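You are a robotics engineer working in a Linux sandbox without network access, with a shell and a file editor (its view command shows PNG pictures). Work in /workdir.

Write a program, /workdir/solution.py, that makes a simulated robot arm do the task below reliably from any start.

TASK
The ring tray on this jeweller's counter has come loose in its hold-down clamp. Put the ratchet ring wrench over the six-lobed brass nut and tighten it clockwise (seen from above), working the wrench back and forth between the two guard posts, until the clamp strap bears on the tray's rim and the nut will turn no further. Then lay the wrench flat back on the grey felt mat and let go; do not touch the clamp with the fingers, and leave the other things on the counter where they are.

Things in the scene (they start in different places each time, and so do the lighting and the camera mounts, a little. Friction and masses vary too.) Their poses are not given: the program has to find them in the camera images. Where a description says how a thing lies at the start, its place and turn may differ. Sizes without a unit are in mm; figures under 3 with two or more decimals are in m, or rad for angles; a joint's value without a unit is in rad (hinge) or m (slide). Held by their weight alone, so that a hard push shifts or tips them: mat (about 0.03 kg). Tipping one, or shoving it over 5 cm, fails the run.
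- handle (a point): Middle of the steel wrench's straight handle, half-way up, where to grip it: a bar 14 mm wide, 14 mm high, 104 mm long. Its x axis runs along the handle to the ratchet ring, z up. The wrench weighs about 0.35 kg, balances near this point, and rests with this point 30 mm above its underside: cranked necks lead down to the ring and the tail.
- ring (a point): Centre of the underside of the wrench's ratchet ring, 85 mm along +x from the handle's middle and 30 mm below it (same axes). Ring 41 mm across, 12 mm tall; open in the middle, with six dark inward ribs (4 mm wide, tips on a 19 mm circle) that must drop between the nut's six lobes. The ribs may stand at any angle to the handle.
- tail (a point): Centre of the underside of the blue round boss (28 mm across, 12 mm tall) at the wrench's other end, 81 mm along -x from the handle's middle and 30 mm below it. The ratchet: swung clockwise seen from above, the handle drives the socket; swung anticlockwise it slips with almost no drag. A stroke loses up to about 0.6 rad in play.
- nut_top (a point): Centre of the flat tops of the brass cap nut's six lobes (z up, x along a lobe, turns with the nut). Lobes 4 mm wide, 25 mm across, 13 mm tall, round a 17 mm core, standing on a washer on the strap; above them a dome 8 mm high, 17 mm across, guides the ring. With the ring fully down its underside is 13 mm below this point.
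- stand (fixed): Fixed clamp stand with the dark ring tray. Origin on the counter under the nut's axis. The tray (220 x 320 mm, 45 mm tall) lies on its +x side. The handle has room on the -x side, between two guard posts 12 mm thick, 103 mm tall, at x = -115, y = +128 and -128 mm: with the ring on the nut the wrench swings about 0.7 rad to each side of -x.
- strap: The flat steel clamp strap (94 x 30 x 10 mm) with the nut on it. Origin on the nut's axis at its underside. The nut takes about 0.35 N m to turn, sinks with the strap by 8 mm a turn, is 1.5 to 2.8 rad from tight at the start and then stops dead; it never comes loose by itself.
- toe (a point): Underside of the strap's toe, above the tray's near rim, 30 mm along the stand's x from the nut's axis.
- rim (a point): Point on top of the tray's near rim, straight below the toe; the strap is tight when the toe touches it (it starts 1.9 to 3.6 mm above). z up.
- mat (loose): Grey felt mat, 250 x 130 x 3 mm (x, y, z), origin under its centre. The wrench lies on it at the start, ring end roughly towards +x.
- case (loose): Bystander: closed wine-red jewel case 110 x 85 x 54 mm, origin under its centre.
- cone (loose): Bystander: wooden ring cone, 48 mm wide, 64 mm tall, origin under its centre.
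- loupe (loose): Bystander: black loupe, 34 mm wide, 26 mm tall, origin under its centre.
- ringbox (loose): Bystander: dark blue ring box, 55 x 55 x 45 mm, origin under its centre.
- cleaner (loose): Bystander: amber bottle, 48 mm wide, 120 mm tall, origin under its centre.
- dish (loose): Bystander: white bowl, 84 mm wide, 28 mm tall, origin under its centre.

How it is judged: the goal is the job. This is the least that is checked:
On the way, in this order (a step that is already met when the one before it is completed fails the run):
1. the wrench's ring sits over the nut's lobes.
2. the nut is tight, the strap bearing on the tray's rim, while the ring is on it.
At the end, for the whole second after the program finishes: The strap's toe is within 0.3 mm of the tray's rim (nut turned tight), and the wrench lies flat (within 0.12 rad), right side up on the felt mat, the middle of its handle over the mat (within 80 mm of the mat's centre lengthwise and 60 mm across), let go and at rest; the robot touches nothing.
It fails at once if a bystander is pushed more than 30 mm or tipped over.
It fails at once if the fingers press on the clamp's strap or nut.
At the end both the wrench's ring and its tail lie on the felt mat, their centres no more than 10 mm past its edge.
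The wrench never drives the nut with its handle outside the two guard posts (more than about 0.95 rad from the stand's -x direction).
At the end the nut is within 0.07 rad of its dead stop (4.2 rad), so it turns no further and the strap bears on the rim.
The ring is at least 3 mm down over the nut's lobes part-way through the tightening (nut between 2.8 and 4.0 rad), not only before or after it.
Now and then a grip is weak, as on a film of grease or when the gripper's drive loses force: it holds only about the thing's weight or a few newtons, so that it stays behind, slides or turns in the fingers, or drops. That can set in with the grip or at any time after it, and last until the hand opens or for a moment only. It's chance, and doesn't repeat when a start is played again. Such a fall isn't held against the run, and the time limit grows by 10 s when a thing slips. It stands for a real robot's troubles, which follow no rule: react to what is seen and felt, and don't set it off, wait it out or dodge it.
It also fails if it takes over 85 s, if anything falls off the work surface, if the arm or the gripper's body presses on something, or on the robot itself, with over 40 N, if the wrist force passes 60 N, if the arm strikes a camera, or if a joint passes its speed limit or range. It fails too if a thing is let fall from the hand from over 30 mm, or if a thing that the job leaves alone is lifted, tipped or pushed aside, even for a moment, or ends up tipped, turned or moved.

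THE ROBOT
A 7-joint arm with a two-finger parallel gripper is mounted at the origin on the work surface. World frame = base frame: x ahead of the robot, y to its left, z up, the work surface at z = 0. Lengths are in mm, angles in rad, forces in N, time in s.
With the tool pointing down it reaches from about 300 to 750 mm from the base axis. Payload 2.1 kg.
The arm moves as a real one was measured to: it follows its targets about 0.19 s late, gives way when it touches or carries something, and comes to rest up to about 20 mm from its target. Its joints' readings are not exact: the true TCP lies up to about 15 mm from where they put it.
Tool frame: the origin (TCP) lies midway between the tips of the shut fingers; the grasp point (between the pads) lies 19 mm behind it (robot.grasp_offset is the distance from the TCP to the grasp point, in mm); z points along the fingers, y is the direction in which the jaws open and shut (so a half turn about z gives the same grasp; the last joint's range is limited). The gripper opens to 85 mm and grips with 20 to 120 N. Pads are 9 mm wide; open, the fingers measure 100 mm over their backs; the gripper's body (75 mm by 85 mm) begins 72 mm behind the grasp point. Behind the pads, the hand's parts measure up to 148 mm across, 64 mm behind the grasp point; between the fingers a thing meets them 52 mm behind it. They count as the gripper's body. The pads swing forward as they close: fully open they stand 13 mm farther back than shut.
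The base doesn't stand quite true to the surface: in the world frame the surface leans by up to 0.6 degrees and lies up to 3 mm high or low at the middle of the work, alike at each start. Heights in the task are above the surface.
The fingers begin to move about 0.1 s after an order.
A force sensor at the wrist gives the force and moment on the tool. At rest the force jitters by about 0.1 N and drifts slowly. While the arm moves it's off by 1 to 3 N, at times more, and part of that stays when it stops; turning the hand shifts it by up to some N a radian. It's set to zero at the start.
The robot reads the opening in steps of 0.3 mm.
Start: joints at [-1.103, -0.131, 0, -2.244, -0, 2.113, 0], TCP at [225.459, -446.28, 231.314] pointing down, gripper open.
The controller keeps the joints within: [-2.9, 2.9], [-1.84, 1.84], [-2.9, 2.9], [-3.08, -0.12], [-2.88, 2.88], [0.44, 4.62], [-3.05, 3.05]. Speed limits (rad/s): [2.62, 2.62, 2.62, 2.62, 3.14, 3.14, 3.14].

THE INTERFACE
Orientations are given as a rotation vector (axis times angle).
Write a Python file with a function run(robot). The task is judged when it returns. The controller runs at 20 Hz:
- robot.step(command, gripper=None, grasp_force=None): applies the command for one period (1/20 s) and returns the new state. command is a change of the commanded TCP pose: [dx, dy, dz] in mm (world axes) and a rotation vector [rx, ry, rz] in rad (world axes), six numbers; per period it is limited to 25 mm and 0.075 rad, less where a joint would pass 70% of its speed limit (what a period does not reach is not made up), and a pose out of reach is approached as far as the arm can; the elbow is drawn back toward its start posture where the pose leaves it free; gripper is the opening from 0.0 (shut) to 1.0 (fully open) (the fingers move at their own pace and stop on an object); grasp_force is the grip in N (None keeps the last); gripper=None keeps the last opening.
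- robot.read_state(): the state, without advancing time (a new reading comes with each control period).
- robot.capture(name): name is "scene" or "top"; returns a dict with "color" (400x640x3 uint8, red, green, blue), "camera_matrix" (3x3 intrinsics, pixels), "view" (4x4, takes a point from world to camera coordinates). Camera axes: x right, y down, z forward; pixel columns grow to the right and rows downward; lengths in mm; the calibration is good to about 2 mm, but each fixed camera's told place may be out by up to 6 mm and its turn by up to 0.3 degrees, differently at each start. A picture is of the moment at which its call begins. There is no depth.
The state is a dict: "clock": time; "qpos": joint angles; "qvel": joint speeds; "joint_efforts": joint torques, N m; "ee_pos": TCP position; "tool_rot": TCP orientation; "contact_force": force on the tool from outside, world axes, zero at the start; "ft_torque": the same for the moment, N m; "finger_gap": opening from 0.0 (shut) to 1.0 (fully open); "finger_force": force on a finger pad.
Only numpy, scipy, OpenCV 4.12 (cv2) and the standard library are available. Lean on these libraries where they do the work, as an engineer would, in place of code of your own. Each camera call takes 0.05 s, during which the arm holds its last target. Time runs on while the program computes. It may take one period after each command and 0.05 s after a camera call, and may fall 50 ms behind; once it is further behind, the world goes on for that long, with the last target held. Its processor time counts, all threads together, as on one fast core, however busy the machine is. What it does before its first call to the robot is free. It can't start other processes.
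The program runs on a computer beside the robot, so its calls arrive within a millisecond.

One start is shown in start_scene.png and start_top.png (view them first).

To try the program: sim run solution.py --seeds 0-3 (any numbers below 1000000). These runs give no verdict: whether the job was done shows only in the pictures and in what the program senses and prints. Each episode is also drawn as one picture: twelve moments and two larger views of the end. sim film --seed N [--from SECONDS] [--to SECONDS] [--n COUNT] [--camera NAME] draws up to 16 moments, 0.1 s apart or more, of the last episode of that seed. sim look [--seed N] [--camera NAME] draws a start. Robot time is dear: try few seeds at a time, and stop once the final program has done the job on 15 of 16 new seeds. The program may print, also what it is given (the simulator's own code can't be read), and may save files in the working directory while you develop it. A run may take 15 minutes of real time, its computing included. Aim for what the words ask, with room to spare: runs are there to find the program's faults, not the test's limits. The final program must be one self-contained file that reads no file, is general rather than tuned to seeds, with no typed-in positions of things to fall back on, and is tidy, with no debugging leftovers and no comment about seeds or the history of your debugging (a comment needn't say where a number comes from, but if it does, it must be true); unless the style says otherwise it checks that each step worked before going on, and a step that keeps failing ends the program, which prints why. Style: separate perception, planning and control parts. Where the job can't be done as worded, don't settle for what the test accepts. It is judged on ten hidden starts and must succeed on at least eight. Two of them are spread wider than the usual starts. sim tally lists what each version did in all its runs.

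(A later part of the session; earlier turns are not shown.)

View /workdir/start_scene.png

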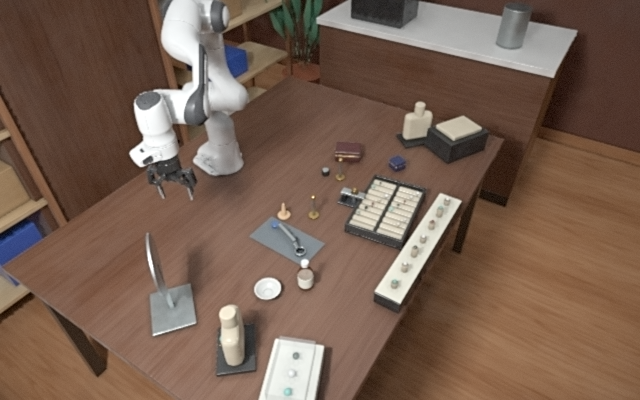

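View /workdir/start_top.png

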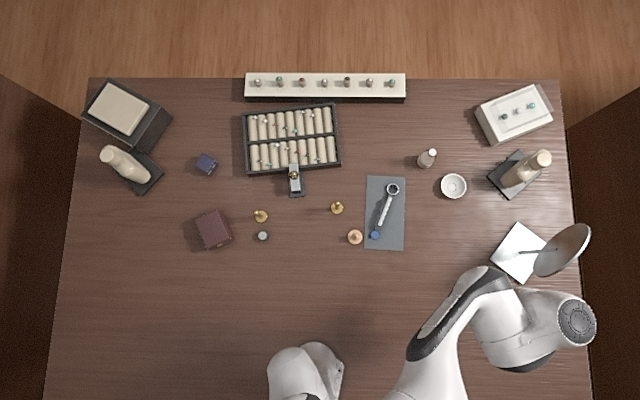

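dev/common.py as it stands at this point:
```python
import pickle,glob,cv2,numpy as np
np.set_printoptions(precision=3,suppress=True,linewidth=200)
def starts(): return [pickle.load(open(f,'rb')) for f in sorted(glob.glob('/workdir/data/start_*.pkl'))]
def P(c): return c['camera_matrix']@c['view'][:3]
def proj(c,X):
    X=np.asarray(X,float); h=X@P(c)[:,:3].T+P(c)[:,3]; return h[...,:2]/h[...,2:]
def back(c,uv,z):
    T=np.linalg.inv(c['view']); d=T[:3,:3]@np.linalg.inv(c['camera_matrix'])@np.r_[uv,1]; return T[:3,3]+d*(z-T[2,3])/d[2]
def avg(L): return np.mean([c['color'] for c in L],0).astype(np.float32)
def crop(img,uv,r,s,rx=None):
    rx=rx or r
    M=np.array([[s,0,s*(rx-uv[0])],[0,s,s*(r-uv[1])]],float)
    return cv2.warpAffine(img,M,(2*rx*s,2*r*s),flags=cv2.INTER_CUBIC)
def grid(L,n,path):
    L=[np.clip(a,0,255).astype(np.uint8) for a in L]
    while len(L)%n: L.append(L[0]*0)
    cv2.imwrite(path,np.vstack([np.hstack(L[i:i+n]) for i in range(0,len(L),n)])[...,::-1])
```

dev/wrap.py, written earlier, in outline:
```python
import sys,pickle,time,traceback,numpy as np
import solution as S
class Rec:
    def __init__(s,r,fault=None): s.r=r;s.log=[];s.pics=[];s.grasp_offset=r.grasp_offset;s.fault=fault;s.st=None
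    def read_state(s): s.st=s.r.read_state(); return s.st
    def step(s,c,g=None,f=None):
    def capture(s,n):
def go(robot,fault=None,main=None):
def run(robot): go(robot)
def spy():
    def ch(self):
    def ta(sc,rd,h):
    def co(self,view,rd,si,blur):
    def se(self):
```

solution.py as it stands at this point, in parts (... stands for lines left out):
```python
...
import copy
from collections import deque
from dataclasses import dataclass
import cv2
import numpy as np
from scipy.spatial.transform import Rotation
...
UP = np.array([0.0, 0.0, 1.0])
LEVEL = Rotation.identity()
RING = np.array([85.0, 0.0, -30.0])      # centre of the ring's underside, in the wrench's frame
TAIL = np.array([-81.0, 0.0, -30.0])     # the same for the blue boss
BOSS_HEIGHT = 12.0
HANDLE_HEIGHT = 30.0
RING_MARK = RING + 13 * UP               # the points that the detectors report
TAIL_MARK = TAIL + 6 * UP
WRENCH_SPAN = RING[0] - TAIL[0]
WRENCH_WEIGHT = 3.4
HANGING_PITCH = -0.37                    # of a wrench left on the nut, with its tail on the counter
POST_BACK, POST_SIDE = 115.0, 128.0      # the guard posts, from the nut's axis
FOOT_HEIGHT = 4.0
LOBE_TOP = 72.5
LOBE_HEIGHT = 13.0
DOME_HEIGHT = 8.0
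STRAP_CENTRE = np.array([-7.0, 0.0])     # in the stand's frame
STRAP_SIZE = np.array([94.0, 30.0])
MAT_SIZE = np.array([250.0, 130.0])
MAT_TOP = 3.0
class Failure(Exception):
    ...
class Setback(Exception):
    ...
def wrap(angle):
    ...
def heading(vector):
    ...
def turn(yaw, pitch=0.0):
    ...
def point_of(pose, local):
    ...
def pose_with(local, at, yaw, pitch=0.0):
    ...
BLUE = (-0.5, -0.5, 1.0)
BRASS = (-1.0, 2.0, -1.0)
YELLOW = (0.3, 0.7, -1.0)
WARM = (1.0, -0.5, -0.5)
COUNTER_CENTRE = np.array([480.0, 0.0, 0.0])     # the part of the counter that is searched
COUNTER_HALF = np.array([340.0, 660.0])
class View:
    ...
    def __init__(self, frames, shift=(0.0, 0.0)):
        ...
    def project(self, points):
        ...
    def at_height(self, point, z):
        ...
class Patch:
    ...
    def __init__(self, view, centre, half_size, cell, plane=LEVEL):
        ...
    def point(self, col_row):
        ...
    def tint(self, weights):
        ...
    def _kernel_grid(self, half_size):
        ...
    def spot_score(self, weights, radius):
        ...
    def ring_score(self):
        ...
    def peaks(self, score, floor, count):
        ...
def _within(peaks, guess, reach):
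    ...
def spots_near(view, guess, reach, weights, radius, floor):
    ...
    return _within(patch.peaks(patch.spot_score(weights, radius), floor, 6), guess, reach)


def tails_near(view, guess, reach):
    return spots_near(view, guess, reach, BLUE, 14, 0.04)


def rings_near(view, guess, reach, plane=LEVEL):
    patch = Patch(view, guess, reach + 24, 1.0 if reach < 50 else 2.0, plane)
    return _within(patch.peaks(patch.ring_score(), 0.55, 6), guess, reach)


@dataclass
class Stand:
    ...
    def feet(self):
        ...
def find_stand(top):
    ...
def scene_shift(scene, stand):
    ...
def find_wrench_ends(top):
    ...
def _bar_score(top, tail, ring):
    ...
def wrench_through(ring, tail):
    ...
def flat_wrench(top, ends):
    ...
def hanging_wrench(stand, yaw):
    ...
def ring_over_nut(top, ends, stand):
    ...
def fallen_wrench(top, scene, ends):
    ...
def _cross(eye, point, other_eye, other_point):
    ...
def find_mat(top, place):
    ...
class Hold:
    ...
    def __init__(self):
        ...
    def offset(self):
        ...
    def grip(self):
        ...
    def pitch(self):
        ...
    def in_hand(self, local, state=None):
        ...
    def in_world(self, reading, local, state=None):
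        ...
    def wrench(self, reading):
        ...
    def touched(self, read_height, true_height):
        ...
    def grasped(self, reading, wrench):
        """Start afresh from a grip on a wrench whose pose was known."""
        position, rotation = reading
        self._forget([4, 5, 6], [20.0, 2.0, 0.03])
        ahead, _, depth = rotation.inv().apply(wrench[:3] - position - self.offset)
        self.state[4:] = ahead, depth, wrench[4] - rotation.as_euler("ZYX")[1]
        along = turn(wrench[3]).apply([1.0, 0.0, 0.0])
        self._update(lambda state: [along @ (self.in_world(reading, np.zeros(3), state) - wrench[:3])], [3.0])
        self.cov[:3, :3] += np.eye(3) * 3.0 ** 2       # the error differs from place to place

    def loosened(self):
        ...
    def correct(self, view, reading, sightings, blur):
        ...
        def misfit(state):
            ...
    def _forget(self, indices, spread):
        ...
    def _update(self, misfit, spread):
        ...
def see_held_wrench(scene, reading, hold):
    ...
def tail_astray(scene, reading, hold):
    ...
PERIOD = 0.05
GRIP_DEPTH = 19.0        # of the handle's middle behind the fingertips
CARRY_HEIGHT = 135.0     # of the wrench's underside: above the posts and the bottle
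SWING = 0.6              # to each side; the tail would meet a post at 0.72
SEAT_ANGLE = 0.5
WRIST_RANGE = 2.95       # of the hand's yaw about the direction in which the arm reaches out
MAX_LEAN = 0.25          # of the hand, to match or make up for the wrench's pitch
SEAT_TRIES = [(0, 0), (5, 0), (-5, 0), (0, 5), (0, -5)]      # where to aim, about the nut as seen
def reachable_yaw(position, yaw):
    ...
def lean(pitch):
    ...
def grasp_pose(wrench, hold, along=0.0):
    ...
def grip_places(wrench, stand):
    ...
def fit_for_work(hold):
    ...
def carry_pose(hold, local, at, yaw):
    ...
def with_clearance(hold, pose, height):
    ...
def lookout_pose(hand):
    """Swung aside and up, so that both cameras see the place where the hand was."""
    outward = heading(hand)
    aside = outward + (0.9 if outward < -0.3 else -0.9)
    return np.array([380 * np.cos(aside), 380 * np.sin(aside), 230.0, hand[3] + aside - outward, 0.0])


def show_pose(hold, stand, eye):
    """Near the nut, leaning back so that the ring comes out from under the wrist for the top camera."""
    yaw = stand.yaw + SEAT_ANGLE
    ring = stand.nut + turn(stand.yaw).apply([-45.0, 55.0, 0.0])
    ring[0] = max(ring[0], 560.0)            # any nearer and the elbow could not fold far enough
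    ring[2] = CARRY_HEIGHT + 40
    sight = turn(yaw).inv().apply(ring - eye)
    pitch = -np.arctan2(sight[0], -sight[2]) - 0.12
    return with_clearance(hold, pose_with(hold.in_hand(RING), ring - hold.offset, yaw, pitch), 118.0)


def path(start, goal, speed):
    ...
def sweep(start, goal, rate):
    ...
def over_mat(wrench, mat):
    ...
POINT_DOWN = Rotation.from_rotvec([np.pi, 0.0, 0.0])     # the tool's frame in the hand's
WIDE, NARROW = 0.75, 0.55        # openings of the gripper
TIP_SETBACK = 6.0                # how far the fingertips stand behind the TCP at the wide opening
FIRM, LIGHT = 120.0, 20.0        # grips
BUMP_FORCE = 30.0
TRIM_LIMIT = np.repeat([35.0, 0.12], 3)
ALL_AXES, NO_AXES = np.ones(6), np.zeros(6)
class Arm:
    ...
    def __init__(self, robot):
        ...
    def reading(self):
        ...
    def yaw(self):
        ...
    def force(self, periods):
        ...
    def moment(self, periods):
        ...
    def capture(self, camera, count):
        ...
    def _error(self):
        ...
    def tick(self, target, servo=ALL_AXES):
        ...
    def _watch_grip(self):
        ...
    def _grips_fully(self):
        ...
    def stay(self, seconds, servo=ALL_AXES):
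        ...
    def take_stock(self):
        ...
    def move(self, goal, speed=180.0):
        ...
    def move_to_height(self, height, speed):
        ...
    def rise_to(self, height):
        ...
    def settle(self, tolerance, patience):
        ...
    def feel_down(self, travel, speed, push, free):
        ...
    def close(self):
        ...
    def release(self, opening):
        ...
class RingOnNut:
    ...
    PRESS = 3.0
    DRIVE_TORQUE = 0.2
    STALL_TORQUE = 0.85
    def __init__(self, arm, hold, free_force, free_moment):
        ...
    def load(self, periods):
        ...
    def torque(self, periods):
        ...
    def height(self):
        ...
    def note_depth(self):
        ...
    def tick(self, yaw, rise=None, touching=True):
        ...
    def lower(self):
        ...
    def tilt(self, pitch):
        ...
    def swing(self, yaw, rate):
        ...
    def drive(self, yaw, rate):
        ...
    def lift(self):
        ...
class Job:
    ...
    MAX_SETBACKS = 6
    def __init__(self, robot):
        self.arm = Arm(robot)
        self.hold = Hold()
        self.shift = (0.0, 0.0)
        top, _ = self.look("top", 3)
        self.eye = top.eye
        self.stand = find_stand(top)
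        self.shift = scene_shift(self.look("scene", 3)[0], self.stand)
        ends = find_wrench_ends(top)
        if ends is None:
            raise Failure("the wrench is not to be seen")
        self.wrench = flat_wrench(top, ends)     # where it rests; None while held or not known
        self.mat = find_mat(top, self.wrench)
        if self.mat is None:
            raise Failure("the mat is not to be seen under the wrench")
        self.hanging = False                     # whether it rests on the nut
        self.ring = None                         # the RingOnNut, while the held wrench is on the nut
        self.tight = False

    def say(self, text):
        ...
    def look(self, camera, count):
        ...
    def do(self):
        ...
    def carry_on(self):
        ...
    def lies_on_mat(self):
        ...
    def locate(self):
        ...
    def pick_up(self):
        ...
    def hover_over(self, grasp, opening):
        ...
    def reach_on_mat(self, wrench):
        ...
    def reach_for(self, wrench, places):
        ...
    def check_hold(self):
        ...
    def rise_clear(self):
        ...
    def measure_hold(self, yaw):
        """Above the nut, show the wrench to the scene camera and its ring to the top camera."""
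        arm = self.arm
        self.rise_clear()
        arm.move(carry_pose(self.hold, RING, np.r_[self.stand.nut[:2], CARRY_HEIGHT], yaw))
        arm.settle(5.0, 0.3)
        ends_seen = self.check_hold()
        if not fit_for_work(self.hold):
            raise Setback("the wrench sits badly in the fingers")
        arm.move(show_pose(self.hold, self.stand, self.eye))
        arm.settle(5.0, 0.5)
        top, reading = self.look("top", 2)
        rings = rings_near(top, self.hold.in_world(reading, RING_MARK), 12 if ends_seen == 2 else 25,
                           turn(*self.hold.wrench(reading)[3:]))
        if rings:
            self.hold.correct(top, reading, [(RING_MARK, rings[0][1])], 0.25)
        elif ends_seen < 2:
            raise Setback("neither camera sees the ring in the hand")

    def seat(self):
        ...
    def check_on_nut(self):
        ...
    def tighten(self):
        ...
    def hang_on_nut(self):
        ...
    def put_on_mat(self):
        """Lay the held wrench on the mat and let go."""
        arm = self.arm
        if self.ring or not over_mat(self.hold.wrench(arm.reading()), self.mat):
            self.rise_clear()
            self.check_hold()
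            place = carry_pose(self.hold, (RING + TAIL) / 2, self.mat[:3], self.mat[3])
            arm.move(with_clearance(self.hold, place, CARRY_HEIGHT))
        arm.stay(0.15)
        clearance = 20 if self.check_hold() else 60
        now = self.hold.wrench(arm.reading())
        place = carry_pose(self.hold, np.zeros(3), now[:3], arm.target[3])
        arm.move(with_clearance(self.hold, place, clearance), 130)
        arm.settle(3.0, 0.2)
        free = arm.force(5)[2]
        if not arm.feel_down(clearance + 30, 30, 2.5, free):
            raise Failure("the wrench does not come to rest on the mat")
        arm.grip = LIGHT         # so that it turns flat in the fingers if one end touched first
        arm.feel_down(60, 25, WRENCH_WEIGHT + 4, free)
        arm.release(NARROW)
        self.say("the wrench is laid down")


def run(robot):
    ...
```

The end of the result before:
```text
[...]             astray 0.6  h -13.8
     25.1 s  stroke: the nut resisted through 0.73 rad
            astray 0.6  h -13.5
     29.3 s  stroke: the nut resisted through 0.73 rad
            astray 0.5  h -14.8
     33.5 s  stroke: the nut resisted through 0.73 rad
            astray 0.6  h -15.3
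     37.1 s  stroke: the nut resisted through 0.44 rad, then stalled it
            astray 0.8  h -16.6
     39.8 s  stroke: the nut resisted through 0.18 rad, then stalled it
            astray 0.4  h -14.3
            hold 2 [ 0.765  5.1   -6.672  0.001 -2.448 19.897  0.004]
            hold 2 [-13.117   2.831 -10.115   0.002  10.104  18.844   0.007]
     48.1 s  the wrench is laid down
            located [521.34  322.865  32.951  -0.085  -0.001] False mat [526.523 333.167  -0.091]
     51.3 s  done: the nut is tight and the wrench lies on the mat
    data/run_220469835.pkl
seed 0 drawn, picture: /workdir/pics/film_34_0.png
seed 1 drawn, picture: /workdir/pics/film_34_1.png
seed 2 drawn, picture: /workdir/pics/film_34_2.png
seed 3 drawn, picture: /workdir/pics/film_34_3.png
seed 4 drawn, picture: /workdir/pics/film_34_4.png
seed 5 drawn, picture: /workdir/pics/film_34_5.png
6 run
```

```bash
cd /workdir/dev; cat > v5.py <<'E'
from common import *
import sys; sys.path.insert(0,'/workdir')
import solution as S
from scipy.spatial.transform import Rotation as Rot
def shows():
  for f in sorted(glob.glob('/workdir/data/run_*.pkl')):
    log,pics=pickle.load(open(f,'rb'))
    for i,(n,s,c) in enumerate(pics):
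        H=Rot.from_rotvec(s['tool_rot'])*S.POINT_DOWN.inv()
        if n=='top' and H.as_euler('ZYX')[1]<-0.15 and pics[i-1][0]!='top':
            yield f,S.View([c,pics[i+1][2]]),s['ee_pos']+H.apply([85,0,2])+[-3,2,-8],H,pics
if __name__=='__main__':
  A=[]
  for f,v,X,H,_ in shows():
    p=S.Patch(v,X,44,1.0,H); k=S._within(p.peaks(p.ring_score(),0.2,3),X,18); print(f[-13:],[(round(a,2),b-X) for a,b in k])
    A+=[crop(v.image,v.project(X),30,4),crop(v.image,v.project(X),10,12)]
  grid(A,8,'/tmp/a.png')
E
python3 v5.py
```

View /tmp/a.png

```text
219953836.pkl [(0.73, array([3.117, 1.482, 1.382]))]
219961665.pkl [(0.63, array([-3.007, -1.987, -1.649]))]
220024116.pkl [(0.74, array([3.097, 1.485, 1.376]))]
220393429.pkl [(0.57, array([4.672, 0.006, 1.68 ]))]
220397013.pkl []
220398167.pkl [(0.73, array([-4.194, -4.823, -2.323]))]
220401457.pkl [(0.48, array([-11.223,   6.47 ,  -2.94 ]))]
220458268.pkl [(0.73, array([2.419, 0.717, 1.103]))]
220469835.pkl []
```

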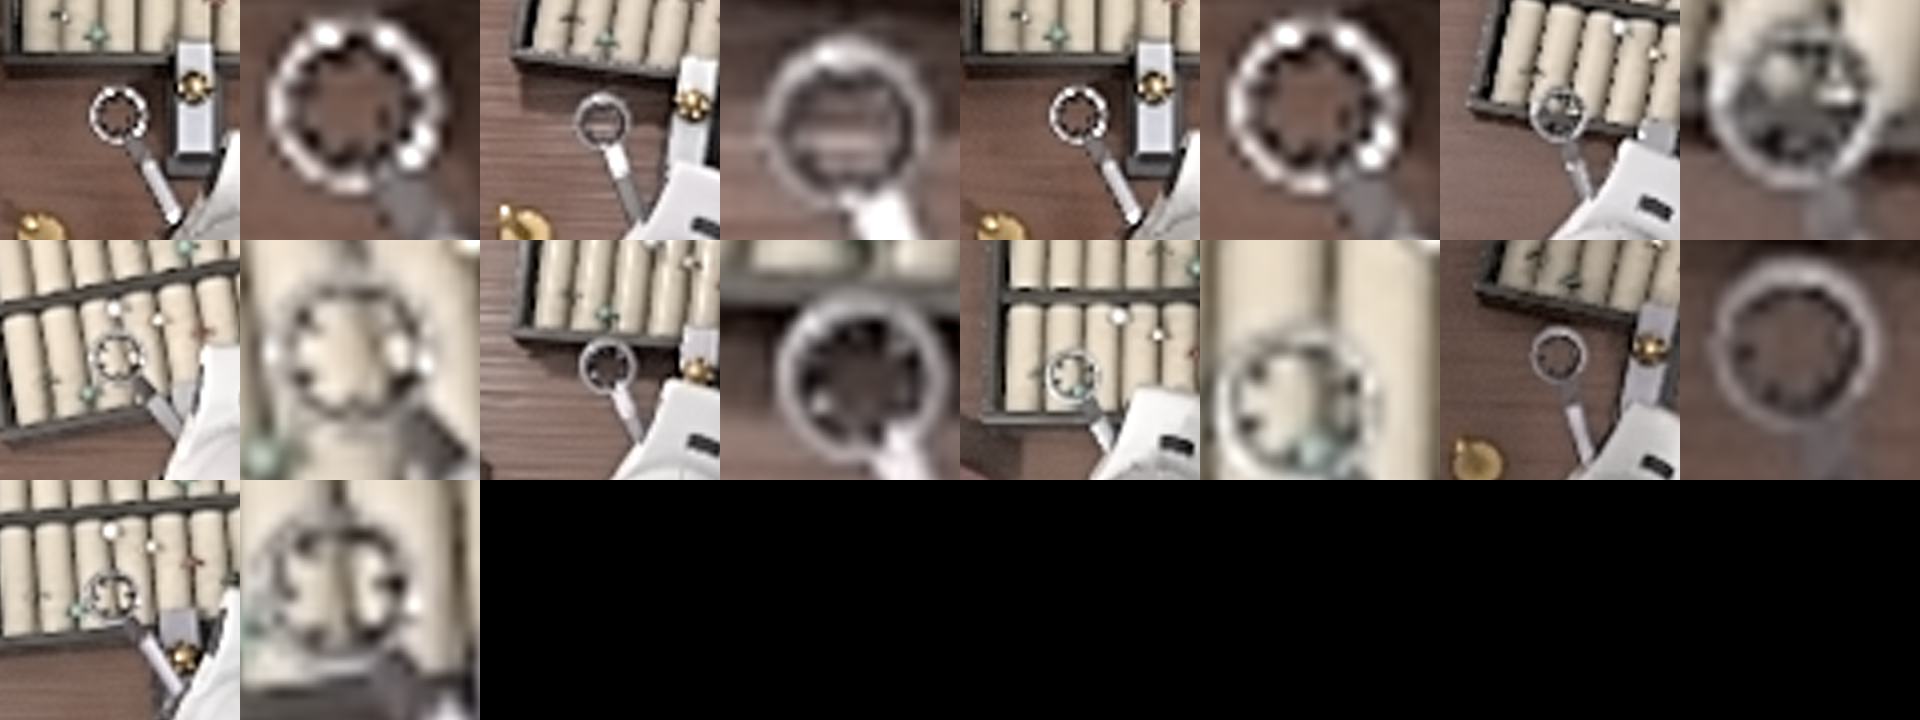

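```bash
cd /workdir; python3 - <<'E'
s=open('solution.py').read()
def rep(a,b,new):
    global s
    i=s.index(a); j=s.index(b,i) if b else len(s); s=s[:i]+new+s[j:]
def sub(a,b):
    global s
    assert s.count(a)==1,(a,s.count(a)); s=s.replace(a,b)
rep('def show_pose','def path','''def show_pose(hold, stand, top):
    """Shows the ring to the top camera against the bare counter beside the clamp.

    The hand leans back to bring the ring out from under the wrist.
    """
    yaw = stand.yaw + SEAT_ANGLE
    backdrop = np.r_[stand.nut[:2], 0.0] + turn(stand.yaw).apply([-25.0, 60.0, 0.0])
    ring = top.at_height(backdrop, CARRY_HEIGHT + 45)
    sight = turn(yaw).inv().apply(ring - top.eye)
    return pose_with(hold.in_hand(RING), ring - hold.offset, yaw, -np.arctan2(sight[0], -sight[2]) - 0.14)


''')
sub('''        self.eye = top.eye
''','''        self.top = top
''')
sub('self.stand, self.eye','self.stand, self.top')
sub('''def rings_near(view, guess, reach, plane=LEVEL):''','''def rings_near(view, guess, reach, plane=LEVEL, floor=0.55):''')
sub('''patch.peaks(patch.ring_score(), 0.55, 6)''','''patch.peaks(patch.ring_score(), floor, 6)''')
sub('''                           turn(*self.hold.wrench(reading)[3:]))
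        if rings:''','''                           turn(*self.hold.wrench(reading)[3:]), floor=0.45)
        if rings:''')
sub('''        self.cov[:3, :3] += np.eye(3) * 3.0 ** 2       # the error differs from place to place
''','''        self.travelled(3.0)

    def travelled(self, spread):
        """Allow for the errors of arm and cameras being different in another place."""
        self.cov[:3, :3] += np.eye(3) * spread ** 2
''')
sub('''        arm.stay(0.15)
        clearance''','''        arm.stay(0.15)
        self.hold.travelled(6.0)
        clearance''')
open('solution.py','w').write(s)
E
cat > dev/f_base.py <<'E'
import sys; sys.path.insert(0,'/workdir/dev')
from wrap import *
def make(trigger,delay,kind):
    """after the job has said `trigger` (n-th time), wait `delay`, then inject a fault"""
    st={'t':None,'n':0,'over':False}; word,nth=trigger
    say=S.Job.say
    def s2(self,text):
        say(self,text)
        if word in text:
            st['n']+=1
            if st['n']==nth: st['t']=self.arm.state['clock']+delay
    S.Job.say=s2
    def fault(rec,g,f):
        t=rec.st['clock']
        if st['t'] is None or t<st['t'] or st['over']: return g,f
        if g>0.15: st['over']=True; return g,f
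        if kind=='weak': return g,20.0
        if kind=='drop':
            if t>st['t']+0.45: st['over']=True
            return 0.22,f
        if kind=='blip':
            st['k']=st.get('k',0)+1
            if st['k']>=2: st['over']=True
            return 0.18,f
    return lambda robot: go(robot,fault)
E
mk(){ echo "import sys; sys.path.insert(0,'/workdir/dev')
from f_base import *
run=make($2)" > dev/$1.py; }
mk f1 "('stroke',2),2.8,'weak'"; mk f2 "('stroke',2),3.0,'drop'"; mk f3 "('holding',1),2.2,'weak'"; mk f4 "('holding',1),2.2,'blip'"
(sim run dev/f1.py --seeds 10 >/tmp/1 ; sim run dev/f2.py --seeds 11 >/tmp/2; sim run dev/f3.py --seeds 12 >/tmp/3; sim run dev/f4.py --seeds 13 >/tmp/4); cat /tmp/[1-4]
```

```text
seed 10: ran (48.08 s, 0.28 s of it while the program computed)
  peaks (forces smoothed over 0.04 s; joint_speed as a share of its limit): {'wrist_N': 10.66, 'joint_speed': 0.41}
  printed:
      8.4 s  holding the wrench
            hold 2 [-2.755  4.448 -8.015  0.     1.969 18.897 -0.002]
            top innov [2.875 0.975 0.817]
            hold 2 [-0.653  4.533 -5.394  0.003  1.619 17.47   0.008]
            astray 0.3  h -2.1
     18.3 s  the ring is over the nut
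            landed [ 1.273 -0.411 -2.063]
     20.7 s  stroke: the nut resisted through 0.06 rad
            astray 0.7  h -9.9
     24.9 s  stroke: the nut resisted through 0.79 rad
            astray 0.7  h -15.4
     29.1 s  stroke: the nut resisted through 0.73 rad
            astray 0.9  h -16.4
     32.6 s  stroke: the nut resisted through 0.42 rad, then stalled it
            astray 1.1  h -15.4
     35.4 s  stroke: the nut resisted through 0.15 rad, then stalled it
            astray 0.2  h -14.4
            hold 2 [ 3.982  7.859 -4.586  0.003 -4.264 17.579  0.005]
            hold 2 [-0.59   1.411 -9.488  0.003 -1.997 17.538  0.006]
     43.4 s  the wrench is laid down
            located [519.413 279.722  32.98   -0.059  -0.   ] False mat [524.364 288.328  -0.091]
     46.5 s  done: the nut is tight and the wrench lies on the mat
    data/run_220580173.pkl
seed 10 drawn, picture: /workdir/pics/film_35_10.png
1 run
seed 11: stopped at 85.00 s: out of time (85.0 s, 0.23 s of it while the program computed)
  peaks (forces smoothed over 0.04 s; joint_speed as a share of its limit): {'wrist_N': 13.86, 'joint_speed': 0.45}
  printed:
      6.5 s  the grip is weak or empty; closing again
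      8.2 s  holding the wrench
            hold 2 [ 0.568  1.666 -6.978  0.002  0.201 18.518  0.006]
            top innov [-2.032  2.325 -0.308]
            hold 2 [-1.839  3.519 -8.051  0.006  0.901 18.333  0.011]
            astray 0.0  h -3.8
     18.3 s  the ring is over the nut
            landed [ 0.696 -0.038 -3.789]
     20.7 s  stroke: the nut resisted through 0.74 rad
            astray 1.5  h -14.8
     24.9 s  stroke: the nut resisted through 0.70 rad
            astray 1.4  h -15.4
     28.2 s  setback: the grip has gone weak
     32.2 s  holding the wrench
     36.9 s  stroke: the nut resisted through 0.49 rad, then stalled it
            astray 3.0  h -13.1
     37.7 s  setback: the wrench has shifted in the fingers
            hold 2 [-4.88  -0.639 -7.842  0.022  1.463 19.233 -0.151]
            hold 2 [ 1.577  0.886 -5.927  0.03   1.495 19.445 -0.161]
     44.8 s  the wrench is laid down
            located [ 536.084 -314.699   32.98     0.248   -0.   ] False mat [ 539.235 -319.384    0.149]
     55.0 s  holding the wrench
            hold 2 [ 0.979  1.704 -7.263  0.029  0.105 19.094  0.021]
            top innov [-0.314 -0.325 -0.116]
            hold 2 [ 0.665  1.426 -6.951  0.028  0.054 19.192  0.028]
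            astray 0.5  h -4.0
     65.1 s  the ring is over the nut
            landed [ 1.132 -0.036 -4.045]
     67.5 s  stroke: the nut resisted through 0.00 rad
            astray 1.2  h -3.0
     71.7 s  stroke: the nut resisted through 0.19 rad
            astray 1.0  h -3.2
     75.9 s  stroke: the nut resisted through 0.00 rad
            astray 1.1  h -3.1
     80.1 s  stroke: the nut resisted through 0.00 rad
            astray 1.0  h -3.0
     84.3 s  stroke: the nut resisted through 0.00 rad
     84.3 s  setback: the ribs do not take hold of the nut
seed 11 drawn, picture: /workdir/pics/film_36_11.png
1 run
seed 12: ran (46.18 s, 0.28 s of it while the program computed)
  peaks (forces smoothed over 0.04 s; joint_speed as a share of its limit): {'wrist_N': 12.3, 'joint_speed': 0.46}
  printed:
      8.1 s  holding the wrench
            hold 2 [-2.962  8.355 -7.36  -0.001  3.941 18.248  0.008]
            top innov [ 1.107 -0.408  0.184]
            hold 2 [-1.725  7.899 -6.306  0.001  3.398 17.981  0.008]
            astray 0.3  h -1.2
     17.9 s  the ring is over the nut
            landed [ 1.042 -0.645 -1.184]
     20.3 s  stroke: the nut resisted through 0.27 rad
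            astray 0.6  h -11.3
     24.5 s  stroke: the nut resisted through 0.73 rad
            astray 0.6  h -14.4
     28.7 s  stroke: the nut resisted through 0.72 rad
            astray 0.4  h -15.4
     31.6 s  stroke: the nut resisted through 0.13 rad, then stalled it
            astray 1.0  h -15.4
     33.9 s  stroke: the nut resisted through 0.13 rad, then stalled it
            astray 0.4  h -13.5
            hold 2 [ 3.249 10.79  -5.481  0.002 -2.363 18.305  0.01 ]
            hold 2 [ 0.902  6.688 -8.435  0.002 -1.394 18.298  0.012]
     41.7 s  the wrench is laid down
            located [450.058 232.219  33.018   0.105   0.   ] False mat [456.993 239.068   0.109]
     44.6 s  done: the nut is tight and the wrench lies on the mat
    data/run_220809097.pkl
seed 12 drawn, picture: /workdir/pics/film_37_12.png
1 run
seed 13: ran (15.02 s, 0.12 s of it while the program computed)
  peaks (forces smoothed over 0.04 s; joint_speed as a share of its limit): {'wrist_N': 9.26, 'joint_speed': 0.25}
  printed:
      8.9 s  holding the wrench
     11.4 s  setback: the wrench slipped out of the fingers
    gave up: the wrench is out of sight or has fallen on its side
    data/run_220832811.pkl
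seed 13 drawn, picture: /workdir/pics/film_38_13.png
1 run
```

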